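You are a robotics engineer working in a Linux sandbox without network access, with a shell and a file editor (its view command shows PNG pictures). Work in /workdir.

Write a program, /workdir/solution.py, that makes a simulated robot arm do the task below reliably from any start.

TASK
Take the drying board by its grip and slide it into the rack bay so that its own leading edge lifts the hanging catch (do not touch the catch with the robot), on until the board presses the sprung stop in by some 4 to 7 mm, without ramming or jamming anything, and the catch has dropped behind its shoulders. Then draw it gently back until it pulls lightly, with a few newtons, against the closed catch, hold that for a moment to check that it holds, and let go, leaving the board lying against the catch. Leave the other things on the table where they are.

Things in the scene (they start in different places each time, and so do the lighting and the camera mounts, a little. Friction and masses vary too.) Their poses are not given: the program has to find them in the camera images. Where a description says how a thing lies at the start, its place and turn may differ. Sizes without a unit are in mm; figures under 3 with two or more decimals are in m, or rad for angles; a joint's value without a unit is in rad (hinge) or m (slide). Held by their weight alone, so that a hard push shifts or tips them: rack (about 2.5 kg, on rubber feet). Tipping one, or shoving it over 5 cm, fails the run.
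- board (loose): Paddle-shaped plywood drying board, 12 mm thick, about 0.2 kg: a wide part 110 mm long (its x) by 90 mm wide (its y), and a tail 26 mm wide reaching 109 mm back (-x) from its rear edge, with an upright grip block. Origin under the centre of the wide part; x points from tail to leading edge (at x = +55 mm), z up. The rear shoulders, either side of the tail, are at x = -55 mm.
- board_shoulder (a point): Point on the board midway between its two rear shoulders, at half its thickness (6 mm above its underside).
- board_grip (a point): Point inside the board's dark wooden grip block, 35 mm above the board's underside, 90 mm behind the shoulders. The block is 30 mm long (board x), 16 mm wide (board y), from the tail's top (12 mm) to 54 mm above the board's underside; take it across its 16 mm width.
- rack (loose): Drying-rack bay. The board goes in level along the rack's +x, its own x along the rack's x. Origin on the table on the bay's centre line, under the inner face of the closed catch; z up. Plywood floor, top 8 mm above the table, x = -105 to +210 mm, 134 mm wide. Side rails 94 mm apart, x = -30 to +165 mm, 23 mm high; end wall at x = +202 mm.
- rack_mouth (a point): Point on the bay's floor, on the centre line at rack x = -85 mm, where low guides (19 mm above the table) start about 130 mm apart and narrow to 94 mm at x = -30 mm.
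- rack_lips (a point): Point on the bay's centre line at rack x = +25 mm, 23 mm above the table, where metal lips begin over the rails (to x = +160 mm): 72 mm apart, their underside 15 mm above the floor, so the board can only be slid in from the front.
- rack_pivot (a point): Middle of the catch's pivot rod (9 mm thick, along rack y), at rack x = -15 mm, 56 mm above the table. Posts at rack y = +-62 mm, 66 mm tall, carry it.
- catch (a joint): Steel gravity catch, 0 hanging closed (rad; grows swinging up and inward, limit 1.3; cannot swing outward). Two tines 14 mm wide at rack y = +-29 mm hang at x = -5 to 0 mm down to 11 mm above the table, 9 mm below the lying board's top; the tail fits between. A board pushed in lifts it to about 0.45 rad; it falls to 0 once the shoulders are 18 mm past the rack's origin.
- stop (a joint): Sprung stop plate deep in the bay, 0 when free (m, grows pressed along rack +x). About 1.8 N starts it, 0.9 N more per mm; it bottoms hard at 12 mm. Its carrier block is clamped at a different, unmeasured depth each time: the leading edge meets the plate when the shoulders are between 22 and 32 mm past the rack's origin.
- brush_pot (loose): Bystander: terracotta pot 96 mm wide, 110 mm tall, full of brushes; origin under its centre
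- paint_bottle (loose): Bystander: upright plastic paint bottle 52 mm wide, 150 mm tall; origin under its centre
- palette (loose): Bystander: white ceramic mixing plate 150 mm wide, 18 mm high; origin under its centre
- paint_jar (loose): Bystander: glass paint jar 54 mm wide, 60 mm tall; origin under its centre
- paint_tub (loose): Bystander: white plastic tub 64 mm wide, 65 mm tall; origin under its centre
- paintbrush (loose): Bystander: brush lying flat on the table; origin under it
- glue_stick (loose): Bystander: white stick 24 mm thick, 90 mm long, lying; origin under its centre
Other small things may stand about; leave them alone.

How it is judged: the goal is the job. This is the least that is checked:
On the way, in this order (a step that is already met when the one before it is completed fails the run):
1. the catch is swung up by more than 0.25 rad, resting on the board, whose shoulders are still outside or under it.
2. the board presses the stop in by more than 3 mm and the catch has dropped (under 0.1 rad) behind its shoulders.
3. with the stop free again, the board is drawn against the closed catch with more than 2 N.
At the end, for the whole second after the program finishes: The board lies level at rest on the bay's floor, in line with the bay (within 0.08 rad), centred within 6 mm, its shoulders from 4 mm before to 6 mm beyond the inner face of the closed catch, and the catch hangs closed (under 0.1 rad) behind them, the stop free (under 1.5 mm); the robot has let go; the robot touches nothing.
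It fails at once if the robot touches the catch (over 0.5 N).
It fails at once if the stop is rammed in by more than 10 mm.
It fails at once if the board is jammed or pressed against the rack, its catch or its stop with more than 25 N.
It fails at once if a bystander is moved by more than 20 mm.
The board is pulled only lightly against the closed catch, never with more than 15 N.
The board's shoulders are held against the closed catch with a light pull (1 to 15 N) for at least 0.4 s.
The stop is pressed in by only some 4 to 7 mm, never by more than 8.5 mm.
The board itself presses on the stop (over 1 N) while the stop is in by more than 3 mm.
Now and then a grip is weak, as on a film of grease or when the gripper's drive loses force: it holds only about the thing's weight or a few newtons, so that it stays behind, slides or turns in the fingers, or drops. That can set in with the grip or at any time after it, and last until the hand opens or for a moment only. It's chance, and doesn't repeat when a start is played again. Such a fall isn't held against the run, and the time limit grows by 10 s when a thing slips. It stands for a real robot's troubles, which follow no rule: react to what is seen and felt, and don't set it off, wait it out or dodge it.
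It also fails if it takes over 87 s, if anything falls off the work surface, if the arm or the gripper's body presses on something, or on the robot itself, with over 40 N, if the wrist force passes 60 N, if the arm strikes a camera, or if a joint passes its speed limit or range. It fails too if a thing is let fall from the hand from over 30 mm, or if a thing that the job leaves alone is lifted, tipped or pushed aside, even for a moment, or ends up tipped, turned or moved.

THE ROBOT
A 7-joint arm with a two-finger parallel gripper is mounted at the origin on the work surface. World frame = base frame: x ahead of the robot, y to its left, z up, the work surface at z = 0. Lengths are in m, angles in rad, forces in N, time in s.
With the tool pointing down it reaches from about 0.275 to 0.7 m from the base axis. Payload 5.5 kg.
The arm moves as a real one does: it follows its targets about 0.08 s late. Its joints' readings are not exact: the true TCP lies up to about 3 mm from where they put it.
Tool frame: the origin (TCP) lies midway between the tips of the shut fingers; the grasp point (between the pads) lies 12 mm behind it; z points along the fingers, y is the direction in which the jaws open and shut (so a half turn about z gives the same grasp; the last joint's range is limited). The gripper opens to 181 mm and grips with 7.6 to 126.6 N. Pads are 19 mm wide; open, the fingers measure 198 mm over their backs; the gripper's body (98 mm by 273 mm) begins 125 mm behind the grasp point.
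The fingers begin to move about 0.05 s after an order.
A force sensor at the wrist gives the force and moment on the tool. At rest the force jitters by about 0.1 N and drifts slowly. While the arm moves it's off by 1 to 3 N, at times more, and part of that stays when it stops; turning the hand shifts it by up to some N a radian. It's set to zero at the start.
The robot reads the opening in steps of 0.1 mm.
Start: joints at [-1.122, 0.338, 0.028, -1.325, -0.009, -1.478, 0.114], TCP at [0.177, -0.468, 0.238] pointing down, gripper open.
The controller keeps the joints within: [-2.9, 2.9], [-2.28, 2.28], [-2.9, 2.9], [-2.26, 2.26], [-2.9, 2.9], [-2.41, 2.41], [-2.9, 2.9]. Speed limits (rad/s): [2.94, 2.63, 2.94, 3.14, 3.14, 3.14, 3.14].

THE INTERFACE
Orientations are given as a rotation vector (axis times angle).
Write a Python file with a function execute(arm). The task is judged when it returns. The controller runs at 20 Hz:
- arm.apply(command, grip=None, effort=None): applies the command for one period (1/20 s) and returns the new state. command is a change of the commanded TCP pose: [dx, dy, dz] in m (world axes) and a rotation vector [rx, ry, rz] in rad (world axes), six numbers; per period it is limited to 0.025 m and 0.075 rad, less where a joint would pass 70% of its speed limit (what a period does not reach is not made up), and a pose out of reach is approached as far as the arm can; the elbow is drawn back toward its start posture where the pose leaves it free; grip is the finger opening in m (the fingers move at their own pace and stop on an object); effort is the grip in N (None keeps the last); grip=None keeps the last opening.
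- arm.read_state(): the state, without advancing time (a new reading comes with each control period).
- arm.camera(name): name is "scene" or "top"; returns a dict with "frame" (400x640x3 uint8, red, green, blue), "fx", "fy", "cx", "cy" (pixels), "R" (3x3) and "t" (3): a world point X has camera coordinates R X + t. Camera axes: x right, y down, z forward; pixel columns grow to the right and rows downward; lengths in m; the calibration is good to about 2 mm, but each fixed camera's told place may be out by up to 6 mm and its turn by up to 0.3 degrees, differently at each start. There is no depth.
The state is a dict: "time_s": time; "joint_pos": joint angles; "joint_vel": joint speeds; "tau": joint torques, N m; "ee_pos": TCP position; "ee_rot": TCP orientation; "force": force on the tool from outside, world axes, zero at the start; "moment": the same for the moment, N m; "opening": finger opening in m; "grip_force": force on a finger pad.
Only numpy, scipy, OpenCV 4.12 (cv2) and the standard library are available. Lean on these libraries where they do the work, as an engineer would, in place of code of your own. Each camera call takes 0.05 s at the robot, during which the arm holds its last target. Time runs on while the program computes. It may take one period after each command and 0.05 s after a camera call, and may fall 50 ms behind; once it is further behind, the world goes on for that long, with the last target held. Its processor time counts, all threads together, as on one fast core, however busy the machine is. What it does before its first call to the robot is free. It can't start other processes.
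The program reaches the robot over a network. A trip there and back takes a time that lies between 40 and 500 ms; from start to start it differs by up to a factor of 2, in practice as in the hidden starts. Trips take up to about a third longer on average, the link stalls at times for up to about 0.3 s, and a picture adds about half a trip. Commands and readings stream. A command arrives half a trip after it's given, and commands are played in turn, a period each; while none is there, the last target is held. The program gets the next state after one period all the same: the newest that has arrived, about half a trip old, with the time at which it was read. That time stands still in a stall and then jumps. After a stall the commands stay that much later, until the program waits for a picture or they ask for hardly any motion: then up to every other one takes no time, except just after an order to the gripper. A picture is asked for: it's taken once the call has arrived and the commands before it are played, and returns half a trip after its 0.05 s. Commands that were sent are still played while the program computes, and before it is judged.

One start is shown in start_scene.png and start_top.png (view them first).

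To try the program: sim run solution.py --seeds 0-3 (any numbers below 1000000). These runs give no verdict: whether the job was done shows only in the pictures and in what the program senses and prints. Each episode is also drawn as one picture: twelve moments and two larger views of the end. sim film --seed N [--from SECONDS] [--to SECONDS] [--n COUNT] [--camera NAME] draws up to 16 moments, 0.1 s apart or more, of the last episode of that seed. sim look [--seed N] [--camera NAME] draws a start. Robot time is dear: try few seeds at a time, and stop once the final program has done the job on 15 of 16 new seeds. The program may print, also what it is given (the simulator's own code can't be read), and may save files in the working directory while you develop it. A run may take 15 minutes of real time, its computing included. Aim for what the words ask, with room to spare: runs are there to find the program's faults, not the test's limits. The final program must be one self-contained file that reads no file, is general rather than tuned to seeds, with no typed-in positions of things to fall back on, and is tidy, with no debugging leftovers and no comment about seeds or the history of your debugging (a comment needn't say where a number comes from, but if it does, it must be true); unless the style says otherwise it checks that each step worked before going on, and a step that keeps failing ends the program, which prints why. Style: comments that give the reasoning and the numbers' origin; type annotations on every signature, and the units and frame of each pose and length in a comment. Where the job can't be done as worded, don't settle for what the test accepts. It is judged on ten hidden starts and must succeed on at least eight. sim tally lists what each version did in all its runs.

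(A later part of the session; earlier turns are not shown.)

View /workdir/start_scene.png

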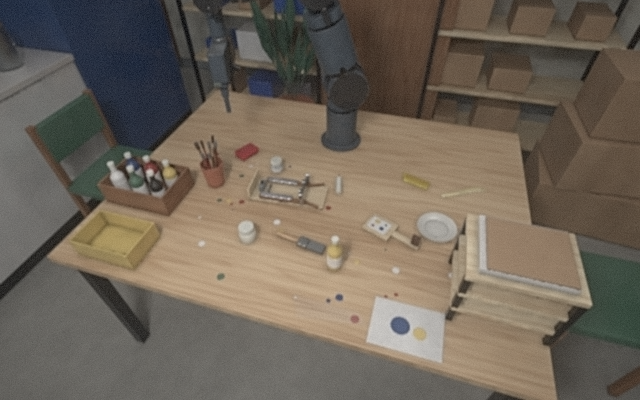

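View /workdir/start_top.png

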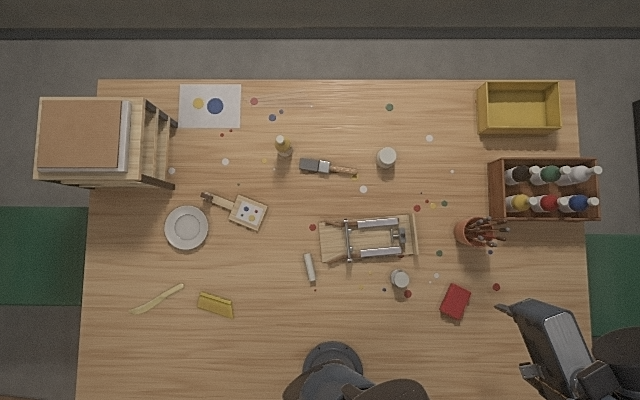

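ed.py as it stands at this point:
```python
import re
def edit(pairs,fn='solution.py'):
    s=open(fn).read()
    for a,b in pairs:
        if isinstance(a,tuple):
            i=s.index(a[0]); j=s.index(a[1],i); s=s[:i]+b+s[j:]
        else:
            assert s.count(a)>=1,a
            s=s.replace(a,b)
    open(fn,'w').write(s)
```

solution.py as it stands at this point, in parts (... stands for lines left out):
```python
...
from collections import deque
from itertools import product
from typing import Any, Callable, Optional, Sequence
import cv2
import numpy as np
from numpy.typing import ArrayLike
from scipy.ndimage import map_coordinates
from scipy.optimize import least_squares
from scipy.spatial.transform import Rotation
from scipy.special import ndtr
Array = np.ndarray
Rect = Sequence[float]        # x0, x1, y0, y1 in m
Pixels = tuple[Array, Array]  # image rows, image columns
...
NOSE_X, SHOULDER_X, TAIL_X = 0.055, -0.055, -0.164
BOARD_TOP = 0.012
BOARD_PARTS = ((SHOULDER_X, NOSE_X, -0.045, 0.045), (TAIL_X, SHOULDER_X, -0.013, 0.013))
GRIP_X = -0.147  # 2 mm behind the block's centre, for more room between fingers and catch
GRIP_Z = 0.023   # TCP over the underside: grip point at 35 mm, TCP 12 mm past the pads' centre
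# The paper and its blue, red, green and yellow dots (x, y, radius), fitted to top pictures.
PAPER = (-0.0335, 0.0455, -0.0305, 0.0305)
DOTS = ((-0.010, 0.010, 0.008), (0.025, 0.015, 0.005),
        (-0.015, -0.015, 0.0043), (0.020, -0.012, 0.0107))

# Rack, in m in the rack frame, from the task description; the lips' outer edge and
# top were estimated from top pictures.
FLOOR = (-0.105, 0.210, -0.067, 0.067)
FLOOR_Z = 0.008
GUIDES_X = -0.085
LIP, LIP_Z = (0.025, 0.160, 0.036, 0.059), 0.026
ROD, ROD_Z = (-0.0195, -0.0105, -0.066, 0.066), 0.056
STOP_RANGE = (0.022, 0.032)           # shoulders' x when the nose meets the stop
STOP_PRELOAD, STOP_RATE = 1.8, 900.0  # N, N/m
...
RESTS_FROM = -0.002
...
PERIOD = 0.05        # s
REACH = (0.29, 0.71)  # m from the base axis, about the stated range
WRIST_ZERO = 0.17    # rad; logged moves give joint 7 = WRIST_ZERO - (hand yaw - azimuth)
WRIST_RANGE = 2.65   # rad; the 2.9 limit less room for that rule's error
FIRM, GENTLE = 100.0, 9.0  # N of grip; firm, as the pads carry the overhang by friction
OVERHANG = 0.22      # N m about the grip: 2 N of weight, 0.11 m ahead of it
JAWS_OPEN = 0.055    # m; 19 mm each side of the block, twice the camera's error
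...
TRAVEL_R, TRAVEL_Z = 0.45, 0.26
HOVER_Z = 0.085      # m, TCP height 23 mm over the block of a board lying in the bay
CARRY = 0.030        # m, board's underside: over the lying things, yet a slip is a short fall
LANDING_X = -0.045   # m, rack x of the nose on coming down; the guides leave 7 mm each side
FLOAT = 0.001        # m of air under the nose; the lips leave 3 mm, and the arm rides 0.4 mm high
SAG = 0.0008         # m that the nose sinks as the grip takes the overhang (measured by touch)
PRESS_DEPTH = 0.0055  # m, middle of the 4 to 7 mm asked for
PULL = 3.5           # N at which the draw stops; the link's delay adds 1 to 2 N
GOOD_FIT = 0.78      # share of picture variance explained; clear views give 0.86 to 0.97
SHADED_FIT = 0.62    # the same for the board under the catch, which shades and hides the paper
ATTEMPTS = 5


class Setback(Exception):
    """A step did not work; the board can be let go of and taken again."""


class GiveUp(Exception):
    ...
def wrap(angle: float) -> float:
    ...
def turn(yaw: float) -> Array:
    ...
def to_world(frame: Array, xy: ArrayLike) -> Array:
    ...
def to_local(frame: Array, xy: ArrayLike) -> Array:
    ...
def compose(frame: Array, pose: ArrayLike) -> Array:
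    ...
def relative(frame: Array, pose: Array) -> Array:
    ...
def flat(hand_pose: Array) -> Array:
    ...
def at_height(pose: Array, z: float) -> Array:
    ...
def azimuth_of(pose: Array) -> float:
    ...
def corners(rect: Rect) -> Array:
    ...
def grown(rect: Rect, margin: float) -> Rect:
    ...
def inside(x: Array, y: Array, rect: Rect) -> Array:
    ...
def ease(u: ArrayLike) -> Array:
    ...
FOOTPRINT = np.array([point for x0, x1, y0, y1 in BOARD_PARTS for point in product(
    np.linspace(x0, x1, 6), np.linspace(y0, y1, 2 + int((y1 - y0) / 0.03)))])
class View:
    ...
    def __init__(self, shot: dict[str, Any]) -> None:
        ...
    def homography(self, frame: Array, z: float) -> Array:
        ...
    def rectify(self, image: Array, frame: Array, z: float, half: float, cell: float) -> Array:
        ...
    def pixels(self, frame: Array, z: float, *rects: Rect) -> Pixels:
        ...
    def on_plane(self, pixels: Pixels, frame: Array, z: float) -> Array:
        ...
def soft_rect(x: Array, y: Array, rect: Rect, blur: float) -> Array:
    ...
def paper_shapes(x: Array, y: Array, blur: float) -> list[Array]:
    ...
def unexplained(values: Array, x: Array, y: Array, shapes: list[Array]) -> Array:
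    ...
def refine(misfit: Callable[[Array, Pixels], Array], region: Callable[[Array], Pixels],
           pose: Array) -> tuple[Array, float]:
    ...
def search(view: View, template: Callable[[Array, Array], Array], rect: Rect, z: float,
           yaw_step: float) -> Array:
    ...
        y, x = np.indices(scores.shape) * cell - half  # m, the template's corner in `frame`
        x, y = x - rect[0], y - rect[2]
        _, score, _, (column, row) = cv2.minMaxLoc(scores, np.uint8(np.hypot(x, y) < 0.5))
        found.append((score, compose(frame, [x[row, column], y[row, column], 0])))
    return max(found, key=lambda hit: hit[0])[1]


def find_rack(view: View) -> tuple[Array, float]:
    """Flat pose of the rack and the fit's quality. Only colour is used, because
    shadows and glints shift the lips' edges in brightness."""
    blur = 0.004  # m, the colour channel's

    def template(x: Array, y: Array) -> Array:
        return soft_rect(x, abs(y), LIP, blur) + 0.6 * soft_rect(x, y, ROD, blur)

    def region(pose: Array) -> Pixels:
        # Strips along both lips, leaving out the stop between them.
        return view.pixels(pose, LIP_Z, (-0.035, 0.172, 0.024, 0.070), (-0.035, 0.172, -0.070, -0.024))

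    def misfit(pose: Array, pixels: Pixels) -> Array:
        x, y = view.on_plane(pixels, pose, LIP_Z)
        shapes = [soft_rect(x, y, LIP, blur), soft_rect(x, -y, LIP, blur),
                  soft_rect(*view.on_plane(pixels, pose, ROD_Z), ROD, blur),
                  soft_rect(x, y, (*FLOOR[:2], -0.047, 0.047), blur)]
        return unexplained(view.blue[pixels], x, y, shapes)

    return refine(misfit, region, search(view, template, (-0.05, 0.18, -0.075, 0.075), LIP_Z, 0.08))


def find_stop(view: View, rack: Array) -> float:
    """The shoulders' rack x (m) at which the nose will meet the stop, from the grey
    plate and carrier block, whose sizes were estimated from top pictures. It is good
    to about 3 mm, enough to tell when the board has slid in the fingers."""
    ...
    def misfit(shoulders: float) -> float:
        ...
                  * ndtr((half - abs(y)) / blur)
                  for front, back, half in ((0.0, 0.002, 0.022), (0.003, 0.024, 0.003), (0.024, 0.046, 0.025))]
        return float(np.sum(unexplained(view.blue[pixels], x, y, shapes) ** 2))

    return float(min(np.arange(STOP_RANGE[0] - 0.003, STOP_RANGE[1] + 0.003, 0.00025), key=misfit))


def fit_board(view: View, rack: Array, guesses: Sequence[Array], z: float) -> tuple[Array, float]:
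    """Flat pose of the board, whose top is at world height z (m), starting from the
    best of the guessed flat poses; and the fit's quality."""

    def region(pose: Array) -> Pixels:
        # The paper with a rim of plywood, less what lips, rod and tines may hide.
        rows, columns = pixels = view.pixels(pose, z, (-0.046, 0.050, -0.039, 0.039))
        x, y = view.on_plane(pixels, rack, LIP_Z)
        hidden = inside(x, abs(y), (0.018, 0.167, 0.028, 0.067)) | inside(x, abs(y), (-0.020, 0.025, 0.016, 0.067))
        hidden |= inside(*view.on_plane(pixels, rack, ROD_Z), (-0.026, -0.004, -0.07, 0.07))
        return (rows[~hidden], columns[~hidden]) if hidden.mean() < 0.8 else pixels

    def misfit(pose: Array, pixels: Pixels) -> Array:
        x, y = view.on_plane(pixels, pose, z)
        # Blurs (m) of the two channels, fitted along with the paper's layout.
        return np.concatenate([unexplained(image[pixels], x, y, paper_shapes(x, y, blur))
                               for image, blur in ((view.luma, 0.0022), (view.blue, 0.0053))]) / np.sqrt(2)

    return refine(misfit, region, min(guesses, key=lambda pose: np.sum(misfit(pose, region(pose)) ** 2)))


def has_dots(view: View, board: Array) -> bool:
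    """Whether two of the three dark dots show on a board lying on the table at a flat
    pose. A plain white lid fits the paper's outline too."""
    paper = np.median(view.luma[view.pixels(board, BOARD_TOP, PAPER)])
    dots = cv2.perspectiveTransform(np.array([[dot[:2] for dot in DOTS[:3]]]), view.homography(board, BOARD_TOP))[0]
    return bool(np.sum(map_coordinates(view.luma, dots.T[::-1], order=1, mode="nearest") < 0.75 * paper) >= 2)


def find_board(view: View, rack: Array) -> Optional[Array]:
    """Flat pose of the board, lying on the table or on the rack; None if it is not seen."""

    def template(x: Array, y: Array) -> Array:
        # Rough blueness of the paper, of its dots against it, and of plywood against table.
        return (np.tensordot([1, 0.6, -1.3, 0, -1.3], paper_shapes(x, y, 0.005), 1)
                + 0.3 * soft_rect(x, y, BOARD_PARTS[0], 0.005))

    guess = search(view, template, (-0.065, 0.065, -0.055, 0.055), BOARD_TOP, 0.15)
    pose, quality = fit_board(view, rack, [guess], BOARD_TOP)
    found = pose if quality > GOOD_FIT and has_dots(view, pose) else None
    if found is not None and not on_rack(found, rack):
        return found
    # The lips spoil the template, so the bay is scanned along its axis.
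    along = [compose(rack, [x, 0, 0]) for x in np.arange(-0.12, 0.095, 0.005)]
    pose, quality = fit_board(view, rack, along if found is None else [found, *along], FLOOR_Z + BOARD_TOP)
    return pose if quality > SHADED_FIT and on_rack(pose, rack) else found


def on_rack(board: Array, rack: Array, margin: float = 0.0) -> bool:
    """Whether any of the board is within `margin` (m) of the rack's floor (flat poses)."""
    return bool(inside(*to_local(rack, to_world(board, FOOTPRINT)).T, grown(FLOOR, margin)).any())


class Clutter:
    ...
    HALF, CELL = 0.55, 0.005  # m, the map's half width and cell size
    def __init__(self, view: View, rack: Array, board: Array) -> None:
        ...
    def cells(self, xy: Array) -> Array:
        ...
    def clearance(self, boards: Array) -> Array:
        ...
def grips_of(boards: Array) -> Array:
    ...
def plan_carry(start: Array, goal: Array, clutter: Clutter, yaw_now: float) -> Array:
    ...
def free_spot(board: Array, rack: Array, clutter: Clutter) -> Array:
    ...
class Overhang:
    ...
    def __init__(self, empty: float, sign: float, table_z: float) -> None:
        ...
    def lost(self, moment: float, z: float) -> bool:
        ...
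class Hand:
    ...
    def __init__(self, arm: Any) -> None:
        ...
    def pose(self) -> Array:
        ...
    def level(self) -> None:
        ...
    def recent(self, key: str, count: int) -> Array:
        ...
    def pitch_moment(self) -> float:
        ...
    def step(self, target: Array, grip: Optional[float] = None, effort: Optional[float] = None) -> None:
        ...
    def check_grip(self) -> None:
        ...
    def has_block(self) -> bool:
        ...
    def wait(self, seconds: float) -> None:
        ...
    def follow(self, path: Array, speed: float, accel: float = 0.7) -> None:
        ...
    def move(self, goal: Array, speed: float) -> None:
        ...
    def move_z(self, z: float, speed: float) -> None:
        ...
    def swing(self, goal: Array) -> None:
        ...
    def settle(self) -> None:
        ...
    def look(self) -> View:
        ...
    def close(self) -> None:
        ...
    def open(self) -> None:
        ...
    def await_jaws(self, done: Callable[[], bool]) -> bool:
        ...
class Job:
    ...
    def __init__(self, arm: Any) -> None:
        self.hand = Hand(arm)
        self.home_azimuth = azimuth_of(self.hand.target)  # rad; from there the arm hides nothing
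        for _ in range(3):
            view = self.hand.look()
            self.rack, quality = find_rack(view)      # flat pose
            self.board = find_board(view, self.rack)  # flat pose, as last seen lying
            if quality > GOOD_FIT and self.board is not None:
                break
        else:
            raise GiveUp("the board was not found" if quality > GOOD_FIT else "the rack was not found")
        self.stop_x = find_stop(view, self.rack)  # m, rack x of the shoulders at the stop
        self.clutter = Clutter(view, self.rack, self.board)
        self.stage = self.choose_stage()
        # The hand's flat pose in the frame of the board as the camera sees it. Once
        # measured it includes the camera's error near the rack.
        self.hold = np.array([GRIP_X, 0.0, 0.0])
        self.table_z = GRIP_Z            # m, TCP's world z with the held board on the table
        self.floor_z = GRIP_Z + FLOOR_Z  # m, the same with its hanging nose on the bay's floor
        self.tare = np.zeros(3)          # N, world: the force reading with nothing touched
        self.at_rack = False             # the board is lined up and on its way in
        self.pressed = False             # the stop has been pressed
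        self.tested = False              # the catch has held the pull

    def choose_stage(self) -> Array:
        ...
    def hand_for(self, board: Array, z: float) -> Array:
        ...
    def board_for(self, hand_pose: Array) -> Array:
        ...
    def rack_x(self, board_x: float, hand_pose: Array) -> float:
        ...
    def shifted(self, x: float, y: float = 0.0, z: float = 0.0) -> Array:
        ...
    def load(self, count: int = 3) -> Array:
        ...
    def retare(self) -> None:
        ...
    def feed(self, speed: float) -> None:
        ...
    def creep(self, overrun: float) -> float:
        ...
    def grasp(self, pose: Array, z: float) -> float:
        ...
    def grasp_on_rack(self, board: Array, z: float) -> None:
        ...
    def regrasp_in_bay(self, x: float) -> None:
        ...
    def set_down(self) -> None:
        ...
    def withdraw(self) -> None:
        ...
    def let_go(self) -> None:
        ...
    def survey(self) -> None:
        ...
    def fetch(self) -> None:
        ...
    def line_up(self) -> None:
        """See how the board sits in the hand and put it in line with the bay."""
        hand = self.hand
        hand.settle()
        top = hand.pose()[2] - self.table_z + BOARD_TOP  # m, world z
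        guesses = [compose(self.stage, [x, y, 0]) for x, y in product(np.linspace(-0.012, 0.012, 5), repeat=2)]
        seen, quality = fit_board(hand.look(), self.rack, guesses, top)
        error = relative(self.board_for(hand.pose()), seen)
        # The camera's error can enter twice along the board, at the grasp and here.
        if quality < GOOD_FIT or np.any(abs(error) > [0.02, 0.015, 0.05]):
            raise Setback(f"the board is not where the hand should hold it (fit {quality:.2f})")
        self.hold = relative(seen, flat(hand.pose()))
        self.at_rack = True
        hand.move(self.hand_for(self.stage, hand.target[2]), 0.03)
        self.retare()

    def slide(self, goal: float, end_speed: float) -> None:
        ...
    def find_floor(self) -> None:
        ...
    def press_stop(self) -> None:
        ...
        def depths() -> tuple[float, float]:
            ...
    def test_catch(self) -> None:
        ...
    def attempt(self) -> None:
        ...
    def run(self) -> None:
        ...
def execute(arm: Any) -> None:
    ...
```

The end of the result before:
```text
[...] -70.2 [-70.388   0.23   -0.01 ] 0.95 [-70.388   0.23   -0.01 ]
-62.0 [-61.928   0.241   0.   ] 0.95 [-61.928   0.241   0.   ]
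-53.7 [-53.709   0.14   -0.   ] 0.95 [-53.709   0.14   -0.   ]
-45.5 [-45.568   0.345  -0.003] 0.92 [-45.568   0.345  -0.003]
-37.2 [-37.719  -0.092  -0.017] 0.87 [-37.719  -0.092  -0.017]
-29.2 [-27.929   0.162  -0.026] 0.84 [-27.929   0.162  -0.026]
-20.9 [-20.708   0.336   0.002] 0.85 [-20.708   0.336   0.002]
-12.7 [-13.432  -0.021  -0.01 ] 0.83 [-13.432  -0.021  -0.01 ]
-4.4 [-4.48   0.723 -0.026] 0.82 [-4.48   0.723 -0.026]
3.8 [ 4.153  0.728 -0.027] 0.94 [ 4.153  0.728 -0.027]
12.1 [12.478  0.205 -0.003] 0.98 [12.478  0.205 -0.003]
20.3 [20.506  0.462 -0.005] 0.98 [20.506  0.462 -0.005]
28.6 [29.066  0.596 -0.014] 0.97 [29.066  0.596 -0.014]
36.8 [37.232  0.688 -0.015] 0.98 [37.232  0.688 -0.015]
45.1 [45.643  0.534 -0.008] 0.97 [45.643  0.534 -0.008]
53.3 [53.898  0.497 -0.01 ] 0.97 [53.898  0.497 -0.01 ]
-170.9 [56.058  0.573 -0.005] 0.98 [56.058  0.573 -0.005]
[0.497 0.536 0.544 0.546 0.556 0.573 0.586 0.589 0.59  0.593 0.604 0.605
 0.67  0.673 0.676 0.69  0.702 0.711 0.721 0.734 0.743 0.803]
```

```bash
cd /workdir; cat > t10.py <<'E'
from solution import *
import pickle,glob
np.set_printoptions(precision=2,suppress=True,linewidth=160)
def region(view,rack,pose,z):
    rows, columns = pixels = view.pixels(pose, z, (-0.046, 0.050, -0.039, 0.039))
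    x, y = view.on_plane(pixels, rack, LIP_Z)
    hidden = inside(x, abs(y), (0.018, 0.167, 0.028, 0.067)) | inside(x, abs(y), (-0.020, 0.025, 0.016, 0.067))
    hidden |= inside(*view.on_plane(pixels, rack, ROD_Z), (-0.026, -0.004, -0.07, 0.07))
    return (rows[~hidden], columns[~hidden]) if hidden.mean() < 0.8 else pixels
WL=[.15,-.65,-.65,-.65,-.17]; WB=[1,1.2,-1.6,-.3,-1.6]
def sc(v,r,b,z,show=False):
    px=region(v,r,b,z); x,y=v.on_plane(px,b,z); o=[]
    for im,bl,w in ((v.luma,.0022,WL),(v.blue,.0053,WB)):
        S=np.array(paper_shapes(x,y,bl)); o.append(np.corrcoef(np.dot(w,S),im[px])[0,1])
        if show:
            c=np.linalg.lstsq(np.c_[np.ones_like(x),S.T],im[px],rcond=None)[0]; print(c[1:]/(c[0]+c[1] if bl<.003 else c[1]),end=' ')
    if show: print()
    return o
def bay(v,r): return fit_board(v,r,[compose(r,[x,0,0]) for x in np.arange(-.12,.095,.005)],.02)[0]
T=[];F=[]
for n,f in enumerate(glob.glob('logs/r*.pkl')):
    L=pickle.load(open(f,'rb')); r=L['rack']
    for k,(i,c) in enumerate(L['pic']):
        v=View(c); name=[n for n,j in L['mark'] if j<=i][-1] if k else 'init'
        if name=='line_up': continue
        def template(x,y): return np.tensordot([1, 0.6, -1.3, 0, -1.3], paper_shapes(x, y, 0.005), 1)+0.3 * soft_rect(x, y, BOARD_PARTS[0], 0.005)
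        b=fit_board(v,r,[search(v,template,(-0.065, 0.065, -0.055, 0.055), BOARD_TOP, 0.15)],.012)[0]
        print(f[6:10],name[:4],'table',relative(r,b),np.array(sc(v,r,b,.012,k==0 and n<5)),'bay',relative(r,(bb:=bay(v,r))),np.array(sc(v,r,bb,.02)))
E
python3 t10.py
```

```text
[ 0.16 -0.64 -0.59 -0.53 -0.24] [ 1.    1.08 -0.87  0.01 -1.59] 
4805 init table [-0.27  0.14  1.6 ] [0.97 0.98] bay [-0.03 -0.01  0.25] [-0.    0.28]
4805 surv table [ 0.03 -0.18 -1.63] [0.08 0.68] bay [ 0.06 -0.   -0.  ] [0.91 0.98]
[ 0.12 -0.6  -0.67 -0.51 -0.14] [ 1.    1.13 -0.79  0.03 -1.44] 
5921 init table [-0.33  0.06 -0.28] [0.96 0.98] bay [-0.1   0.01  0.29] [ 0.26 -0.17]
5921 surv table [-0.19 -0.   -0.06] [0.83 0.98] bay [ 0.08 -0.01  0.12] [-0.01 -0.08]
5921 surv table [-0.2   0.   -0.01] [0.81 0.98] bay [-0.11  0.01  0.12] [ 0.04 -0.42]
5921 surv table [ 0.04  0.19 -2.27] [0.03 0.65] bay [ 0.05  0.   -0.01] [0.96 0.98]
[ 0.09 -0.67 -0.64 -0.54 -0.17] [ 1.    1.11 -1.02 -0.02 -1.62] 
6172 init table [-0.34 -0.22 -2.01] [0.85 0.99] bay [-0.12 -0.01  0.34] [-0.05 -0.48]
6172 surv table [-0.03  0.17 -1.99] [0.06 0.66] bay [ 0.05 -0.   -0.  ] [0.97 0.98]
[ 0.12 -0.7  -0.67 -0.56 -0.18] [ 1.    1.22 -1.08  0.01 -1.61] 
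6105 init table [-0.34 -0.22 -2.3 ] [0.97 0.99] bay [-0.1  -0.01  0.17] [ 0.31 -0.2 ]
6105 surv table [ 0.01  0.16 -2.1 ] [-0.01  0.62] bay [-0.01  0.    0.  ] [0.6  0.97]
6105 surv table [ 0.01  0.16 -2.07] [-0.03  0.6 ] bay [ 0.05 -0.   -0.  ] [0.98 0.98]
[ 0.11 -0.65 -0.58 -0.54 -0.24] [ 1.    1.03 -0.83  0.02 -1.5 ] 
5839 init table [-0.27  0.05 -0.44] [0.95 0.98] bay [-0.11 -0.   -0.34] [ 0.17 -0.12]
5839 surv table [-0.08 -0.2   0.87] [0.11 0.76] bay [0.05 0.   0.  ] [0.98 0.98]
6268 init table [-0.22 -0.14 -1.65] [0.96 0.98] bay [-0.11 -0.   -0.33] [ 0.25 -0.36]
6268 surv table [ 0.12  0.16 -2.2 ] [0.03 0.67] bay [ 0.06 -0.    0.  ] [0.9  0.98]
4762 init table [-0.22  0.05  1.58] [0.96 0.98] bay [-0.02  0.   -0.09] [0.03 0.16]
4762 surv table [-0.22  0.06  1.56] [0.89 0.98] bay [-0.1  -0.    0.43] [ 0.28 -0.26]
4762 surv table [ 0.14  0.27 -2.35] [0.06 0.64] bay [0.05 0.   0.01] [0.95 0.97]
4782 init table [-0.29  0.16  1.32] [0.96 0.99] bay [-0.06  0.    0.18] [-0.    0.36]
4782 surv table [-0.29  0.16  1.32] [0.96 0.99] bay [ 0.   -0.    0.19] [0.29 0.36]
4782 surv table [-0.09  0.    0.02] [0.95 0.99] bay [-0.09  0.    0.02] [0.95 0.99]
4782 surv table [-0.18 -0.    0.03] [0.97 0.99] bay [ 0.   -0.    0.19] [0.28 0.4 ]
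4782 surv table [ 0.08 -0.18 -2.05] [-0.03  0.8 ] bay [ 0.05  0.   -0.  ] [0.98 0.99]
6303 init table [-0.35  0.06  2.82] [0.96 0.98] bay [-0.11 -0.02 -0.15] [ 0.19 -0.23]
6303 surv table [ 0.05  0.15 -2.17] [0.01 0.68] bay [-0.03  0.   -0.1 ] [-0.11  0.13]
6303 surv table [-0.34  0.07  2.82] [0.94 0.98] bay [-0.1  -0.02  0.1 ] [ 0.29 -0.18]
6303 surv table [ 0.05  0.15 -2.2 ] [0.01 0.68] bay [-0.03  0.   -0.15] [-0.06  0.14]
6303 surv table [-0.34  0.07  2.82] [0.94 0.99] bay [-0.1  -0.02  0.04] [ 0.27 -0.18]
6303 surv table [ 0.05  0.16 -2.01] [-0.03  0.65] bay [ 0.07  0.   -0.01] [0.97 0.98]
6303 surv table [ 0.05  0.15 -1.9 ] [-0.    0.65] bay [ 0.06  0.   -0.02] [0.94 0.98]
5023 init table [-0.25 -0.09 -1.26] [0.96 0.98] bay [-0.03 -0.    0.01] [-0.02  0.14]
5023 pres table [-0.1 -0.   0. ] [0.93 0.98] bay [-0.1 -0.   0. ] [0.93 0.98]
5023 pres table [-0.09  0.   -0.01] [0.96 0.98] bay [-0.09  0.   -0.01] [0.96 0.98]
5023 pres table [-0.08  0.   -0.01] [0.89 0.98] bay [-0.08  0.   -0.01] [0.89 0.98]
5023 pres table [ 0.21  0.22 -2.54] [0.1  0.65] bay [-0.07  0.   -0.01] [0.85 0.98]
5023 pres table [-0.06  0.    0.  ] [0.84 0.98] bay [-0.06  0.    0.  ] [0.84 0.98]
5023 pres table [-0.05  0.   -0.  ] [0.85 0.98] bay [-0.05  0.   -0.  ] [0.85 0.98]
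5023 pres table [-0.05  0.   -0.  ] [0.78 0.99] bay [-0.05  0.   -0.  ] [0.78 0.99]
5023 pres table [-0.04  0.   -0.02] [0.71 0.98] bay [-0.04 -0.   -0.02] [0.71 0.98]
5023 pres table [-0.03  0.   -0.03] [0.78 0.97] bay [-0.03  0.   -0.03] [0.78 0.97]
5023 pres table [ 0.21  0.22 -2.54] [0.1  0.65] bay [-0.02  0.    0.  ] [0.82 0.97]
5023 pres table [ 0.21  0.22 -2.55] [0.1  0.66] bay [-0.01 -0.   -0.01] [0.76 0.96]
5023 pres table [ 0.21  0.22 -2.54] [0.1  0.65] bay [-0.    0.   -0.03] [0.59 0.97]
5023 pres table [ 0.21  0.22 -2.54] [0.1  0.65] bay [ 0.    0.   -0.03] [0.81 0.96]
5023 pres table [ 0.21  0.22 -2.55] [0.1  0.65] bay [ 0.01  0.   -0.  ] [0.88 0.96]
5023 pres table [ 0.21  0.22 -2.56] [0.1  0.65] bay [ 0.02  0.   -0.01] [0.92 0.97]
5023 pres table [ 0.21  0.22 -2.54] [0.1  0.65] bay [ 0.03  0.   -0.01] [0.94 0.98]
5023 pres table [ 0.21  0.22 -2.56] [0.09 0.64] bay [ 0.04  0.   -0.01] [0.93 0.98]
5023 pres table [ 0.21  0.22 -2.56] [0.09 0.66] bay [ 0.05  0.   -0.01] [0.95 0.98]
5023 pres table [ 0.21  0.22 -2.55] [0.1  0.65] bay [ 0.05  0.   -0.01] [0.96 0.98]
5023 surv table [ 0.21  0.22 -2.53] [0.09 0.65] bay [ 0.06  0.   -0.01] [0.92 0.98]
6262 init table [-0.32 -0.14 -2.92] [0.96 0.98] bay [ 0.02 -0.01  0.01] [0.13 0.33]
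6262 surv table [0.04 0.17 1.69] [0.18 0.71] bay [ 0.07  0.   -0.  ] [0.96 0.98]
6262 surv table [0.04 0.17 1.69] [0.17 0.71] bay [0.05 0.   0.01] [0.96 0.98]
6135 init table [-0.27 -0.24 -2.73] [0.97 0.99] bay [-0.11  0.01 -0.37] [ 0.19 -0.19]
6135 surv table [ 0.11 -0.3  -1.55] [0.03 0.77] bay [-0.11  0.01 -0.4 ] [ 0.17 -0.17]
6135 surv table [-0.23 -0.19 -1.08] [0.96 0.99] bay [-0.11  0.01 -0.41] [ 0.19 -0.17]
6135 surv table [ 0.1 -0.3 -1.8] [0.05 0.75] bay [0.06 0.   0.  ] [0.98 0.99]
4987 init table [-0.32  0.07 -1.44] [0.87 0.99] bay [-0.02  0.01  0.36] [-0.02  0.31]
4987 surv table [ 0.08  0.25 -2.76] [0.07 0.64] bay [-0.06 -0.    0.08] [0.02 0.26]
4987 surv table [-0.33  0.07 -1.45] [0.86 0.99] bay [-0.02  0.01  0.28] [-0.03  0.32]
4987 surv table [ 0.08  0.25 -2.65] [0.1  0.66] bay [ 0.06 -0.   -0.  ] [0.91 0.99]
5840 init table [-0.28 -0.2   0.15] [0.93 0.99] bay [-0.1   0.01  0.32] [ 0.26 -0.17]
5840 surv table [ 0.04  0.16 -2.1 ] [0.06 0.65] bay [ 0.06 -0.   -0.  ] [0.96 0.99]
5840 surv table [ 0.04  0.16 -2.07] [0.06 0.66] bay [0.05 0.   0.01] [0.95 0.99]
```

```bash
cd /workdir; cat > e7.py <<'E'
from ed import edit
edit([
('''(0.020, -0.012, 0.0107))
''','''(0.020, -0.012, 0.0107))
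# Measured contrast of the paper against plywood and of each dot against the paper.
PAPER_LUMA = (0.15, -0.65, -0.65, -0.55, -0.2)
PAPER_BLUE = (1.0, 1.1, -0.9, 0.0, -1.55)
'''),
(("GOOD_FIT = ","ATTEMPTS = 5"),""),
("def find_rack(view: View) -> tuple[Array, float]:","def find_rack(view: View) -> Optional[Array]:"),
('''"""Flat pose of the rack and the fit's quality. Only colour is used, because''','''"""Flat pose of the rack; None if it is not seen. Only colour is used, because'''),
('''    return refine(misfit, region, search(view, template, (-0.05, 0.18, -0.075, 0.075), LIP_Z, 0.08))
''','''    rack, explained = refine(misfit, region, search(view, template, (-0.05, 0.18, -0.075, 0.075), LIP_Z, 0.08))
    return rack if explained > 0.72 else None  # true racks gave 0.86 to 0.92
'''),
("z: float) -> tuple[Array, float]:\n    \"\"\"Flat pose of the board, whose","z: float) -> Optional[Array]:\n    \"\"\"Flat pose of the board, whose"),
("best of the guessed flat poses; and the fit's quality.","best of the guessed flat poses; None if it is not there."),
("    best of the guessed flat poses; None if it is not there.\"\"\"\n","    best of the guessed flat poses; None if it is not there.\"\"\"\n    channels = ((view.luma, 0.0022, PAPER_LUMA), (view.blue, 0.0053, PAPER_BLUE))  # with fitted blurs (m)\n"),
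(("        # Blurs (m) of the two channels","def find_board"),'''        return np.concatenate([unexplained(image[pixels], x, y, paper_shapes(x, y, blur))
                               for image, blur, _ in channels])

    def likeness(pose: Array) -> list[float]:
        # Free colours fit all sorts of things, so this compares with the true ones.
        pixels = region(pose)
        x, y = view.on_plane(pixels, pose, z)
        return [np.corrcoef(image[pixels], np.dot(contrast, paper_shapes(x, y, blur)))[0, 1]
                for image, blur, contrast in channels]

    board, _ = refine(misfit, region, max(guesses, key=lambda pose: sum(likeness(pose))))
    # In brightness and colour, boards gave at least 0.59 and 0.96, other things at most 0.31 and 0.80.
    luma, blue = likeness(board)
    return board if luma > 0.4 and blue > 0.89 else None


'''),
(("        # Rough blueness of the paper","    guess = search"),'''        # The plywood around the paper is a little bluer than the table.
        return np.tensordot(PAPER_BLUE, paper_shapes(x, y, 0.005), 1) + 0.3 * soft_rect(x, y, BOARD_PARTS[0], 0.005)

'''),
(("    pose, quality = fit_board(view, rack, [guess]","    if found is not None and not"),"    found = fit_board(view, rack, [guess], BOARD_TOP)\n"),
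(("    pose, quality = fit_board(view, rack, along","def on_rack"),'''    raised = fit_board(view, rack, along if found is None else [found, *along], FLOOR_Z + BOARD_TOP)
    return raised if raised is not None and on_rack(raised, rack) else found


'''),
(("            self.rack, quality = find_rack","        self.stop_x ="),'''            self.rack = find_rack(view)  # flat pose
            self.board = None if self.rack is None else find_board(view, self.rack)  # flat pose, as last seen lying
            if self.board is not None:
                break
        else:
            raise GiveUp("the rack was not found" if self.rack is None else "the board was not found")
'''),
(("        seen, quality = fit_board(hand.look()","        self.hold = relative(seen"),'''        seen = fit_board(hand.look(), self.rack, guesses, top)
        # Bounds in m, m, rad; the camera's error can enter twice along the board, at the grasp and here.
        if seen is None or np.any(abs(relative(self.board_for(hand.pose()), seen)) > [0.022, 0.017, 0.05]):
            raise Setback("the board is not where the hand should hold it")
'''),
])
E
python3 e7.py; awk 'length>120' solution.py; cat > t11.py <<'E'
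from solution import *
import pickle,glob
np.set_printoptions(precision=1,suppress=True,linewidth=200)
for f in glob.glob('logs/r*.pkl'):
    L=pickle.load(open(f,'rb')); r=find_rack(View(L['pic'][0][1])); out=[]
    for k,(i,c) in enumerate(L['pic']):
        name=[n for n,j in L['mark'] if j<=i][-1] if k else 'init'; v=View(c)
        if name=='line_up':
            st=compose(r,[-.172,0,0]); b=fit_board(v,r,[compose(st,[x,y,0]) for x,y in product(np.linspace(-.012,.012,5),repeat=2)],.042)
        else: b=find_board(v,r)
        out.append(name[0]+('None' if b is None else str(relative(r,b)[:2]*1e3)))
    print(f[6:10],*out)
E
python3 t11.py; sed -n 318,375p solution.py
```

```text
4805 i[-266.2  141.9] l[-169.5    0.3] s[55.4 -0.1]
5921 i[-331.3   56.6] s[-187.4   -0.1] s[-204.8    2.3] l[-171.5   -0.2] s[54.5  0.9]
6172 i[-335.9 -216.3] l[-175.7   -5.8] s[54.5 -0.5]
6105 i[-336.8 -216.2] l[-179.3   -1.4] s[-13.5   1.2] s[53.2 -0.2]
5839 i[-269.7   50.3] l[-172.8   -1.1] s[54.9  1.7]
6268 i[-217.7 -142.7] l[-174.4   -1.1] s[56.  -0.4]
4762 i[-221.4   53. ] s[-222.3   57. ] l[-165.7   -2. ] s[54.5  1.1]
4782 i[-293.   163.7] s[-291.7  164.8] l[-169.6    0.4] s[-87.9   0.3] s[-180.4   -3.4] l[-171.2   -1.6] s[54.6  0.6]
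6303 i[-345.2   58.6] sNone s[-343.4   66. ] sNone s[-341.4   72.7] l[-179.4    9.1] s[74.2  0.4] s[56.3  0.7]
5023 i[-249.3  -88.4] l[-171.4    2.6] p[-98.   -0.2] p[-87.1   0.5] p[-78.7   0.2] p[-70.4   0.2] p[-61.9   0.2] p[-53.7   0.1] p[-45.6   0.3] p[-37.7  -0.1] p[-27.9   0.2] p[-20.7   0.3] p[-13.4  -0. ] p[-4.5  0.7] p[4.2 0.7] p[12.5  0.2] p[20.5  0.5] p[29.1  0.6] p[37.2  0.7] p[45.6  0.5] p[53.9  0.5] s[56.1  0.6]
6262 i[-320.4 -142.5] l[-184.6   -5.3] s[72.9  1.2] s[54.8  1.7]
6135 i[-272.1 -242.5] sNone s[-234.7 -191.4] l[-178.9   -6.6] s[55.4  2.4]
4987 i[-324.9   74.8] sNone s[-326.8   74.6] l[-166.1    6.6] s[55.8 -0. ]
5840 i[-279.  -197.3] l[-172.    -0.9] s[57.1 -0.2] s[54.7  0.9]
    def misfit(pose: Array, pixels: Pixels) -> Array:
        x, y = view.on_plane(pixels, pose, z)
        return np.concatenate([unexplained(image[pixels], x, y, paper_shapes(x, y, blur))
                               for image, blur, _ in channels])

    def likeness(pose: Array) -> list[float]:
        # Free colours fit all sorts of things, so this compares with the true ones.
        pixels = region(pose)
        x, y = view.on_plane(pixels, pose, z)
        return [np.corrcoef(image[pixels], np.dot(contrast, paper_shapes(x, y, blur)))[0, 1]
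                for image, blur, contrast in channels]

    board, _ = refine(misfit, region, max(guesses, key=lambda pose: sum(likeness(pose))))
    # In brightness and colour, boards gave at least 0.59 and 0.96, other things at most 0.31 and 0.80.
    luma, blue = likeness(board)
    return board if luma > 0.4 and blue > 0.89 else None


def find_board(view: View, rack: Array) -> Optional[Array]:
    """Flat pose of the board, lying on the table or on the rack; None if it is not seen."""

    def template(x: Array, y: Array) -> Array:
        # The plywood around the paper is a little bluer than the table.
        return np.tensordot(PAPER_BLUE, paper_shapes(x, y, 0.005), 1) + 0.3 * soft_rect(x, y, BOARD_PARTS[0], 0.005)

    guess = search(view, template, (-0.065, 0.065, -0.055, 0.055), BOARD_TOP, 0.15)
    found = fit_board(view, rack, [guess], BOARD_TOP)
    if found is not None and not on_rack(found, rack):
        return found
    # The lips spoil the template, so the bay is scanned along its axis.
    along = [compose(rack, [x, 0, 0]) for x in np.arange(-0.12, 0.095, 0.005)]
    raised = fit_board(view, rack, along if found is None else [found, *along], FLOOR_Z + BOARD_TOP)
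    return raised if raised is not None and on_rack(raised, rack) else found


def on_rack(board: Array, rack: Array, margin: float = 0.0) -> bool:
    """Whether any of the board is within `margin` (m) of the rack's floor (flat poses)."""
    return bool(inside(*to_local(rack, to_world(board, FOOTPRINT)).T, grown(FLOOR, margin)).any())


class Clutter:
    """Distance to the things on the table, from a view that the arm does not block."""
    HALF, CELL = 0.55, 0.005  # m, the map's half width and cell size

    def __init__(self, view: View, rack: Array, board: Array) -> None:
        self.frame = np.array([np.mean(REACH), 0, 0])  # flat pose of the map's centre
        # Wood is the commonest colour; the limits lie beyond what its grain and shadows do.
        workspace = view.pixels(self.frame, 0.0, grown((0, 0, 0, 0), 0.3))
        things = np.uint8((abs(view.blue - np.median(view.blue[workspace])) > 0.22)
                          | (abs(view.green - np.median(view.green[workspace])) > 0.12))
        for frame, rect in ((board, BOARD_PARTS[0]), (board, BOARD_PARTS[1]), (rack, FLOOR)):
            things[view.pixels(frame, BOARD_TOP, grown(rect, 0.012))] = 0  # with its blurred rim
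        # Paint splashes are flat, and smaller than the glue stick's 190 or so pixels.
        _, labels, stats, _ = cv2.connectedComponentsWithStats(things)
        things[stats[labels, cv2.CC_STAT_AREA] < 105] = 0
        # Heights are unknown, and a tall thing stands nearer the camera than it appears.
        things = np.maximum(*(view.rectify(things, self.frame, z, self.HALF, self.CELL) for z in (0.01, 0.08)))
        walls = self.cells(to_world(rack, corners((GUIDES_X, *FLOOR[1:]))))
```

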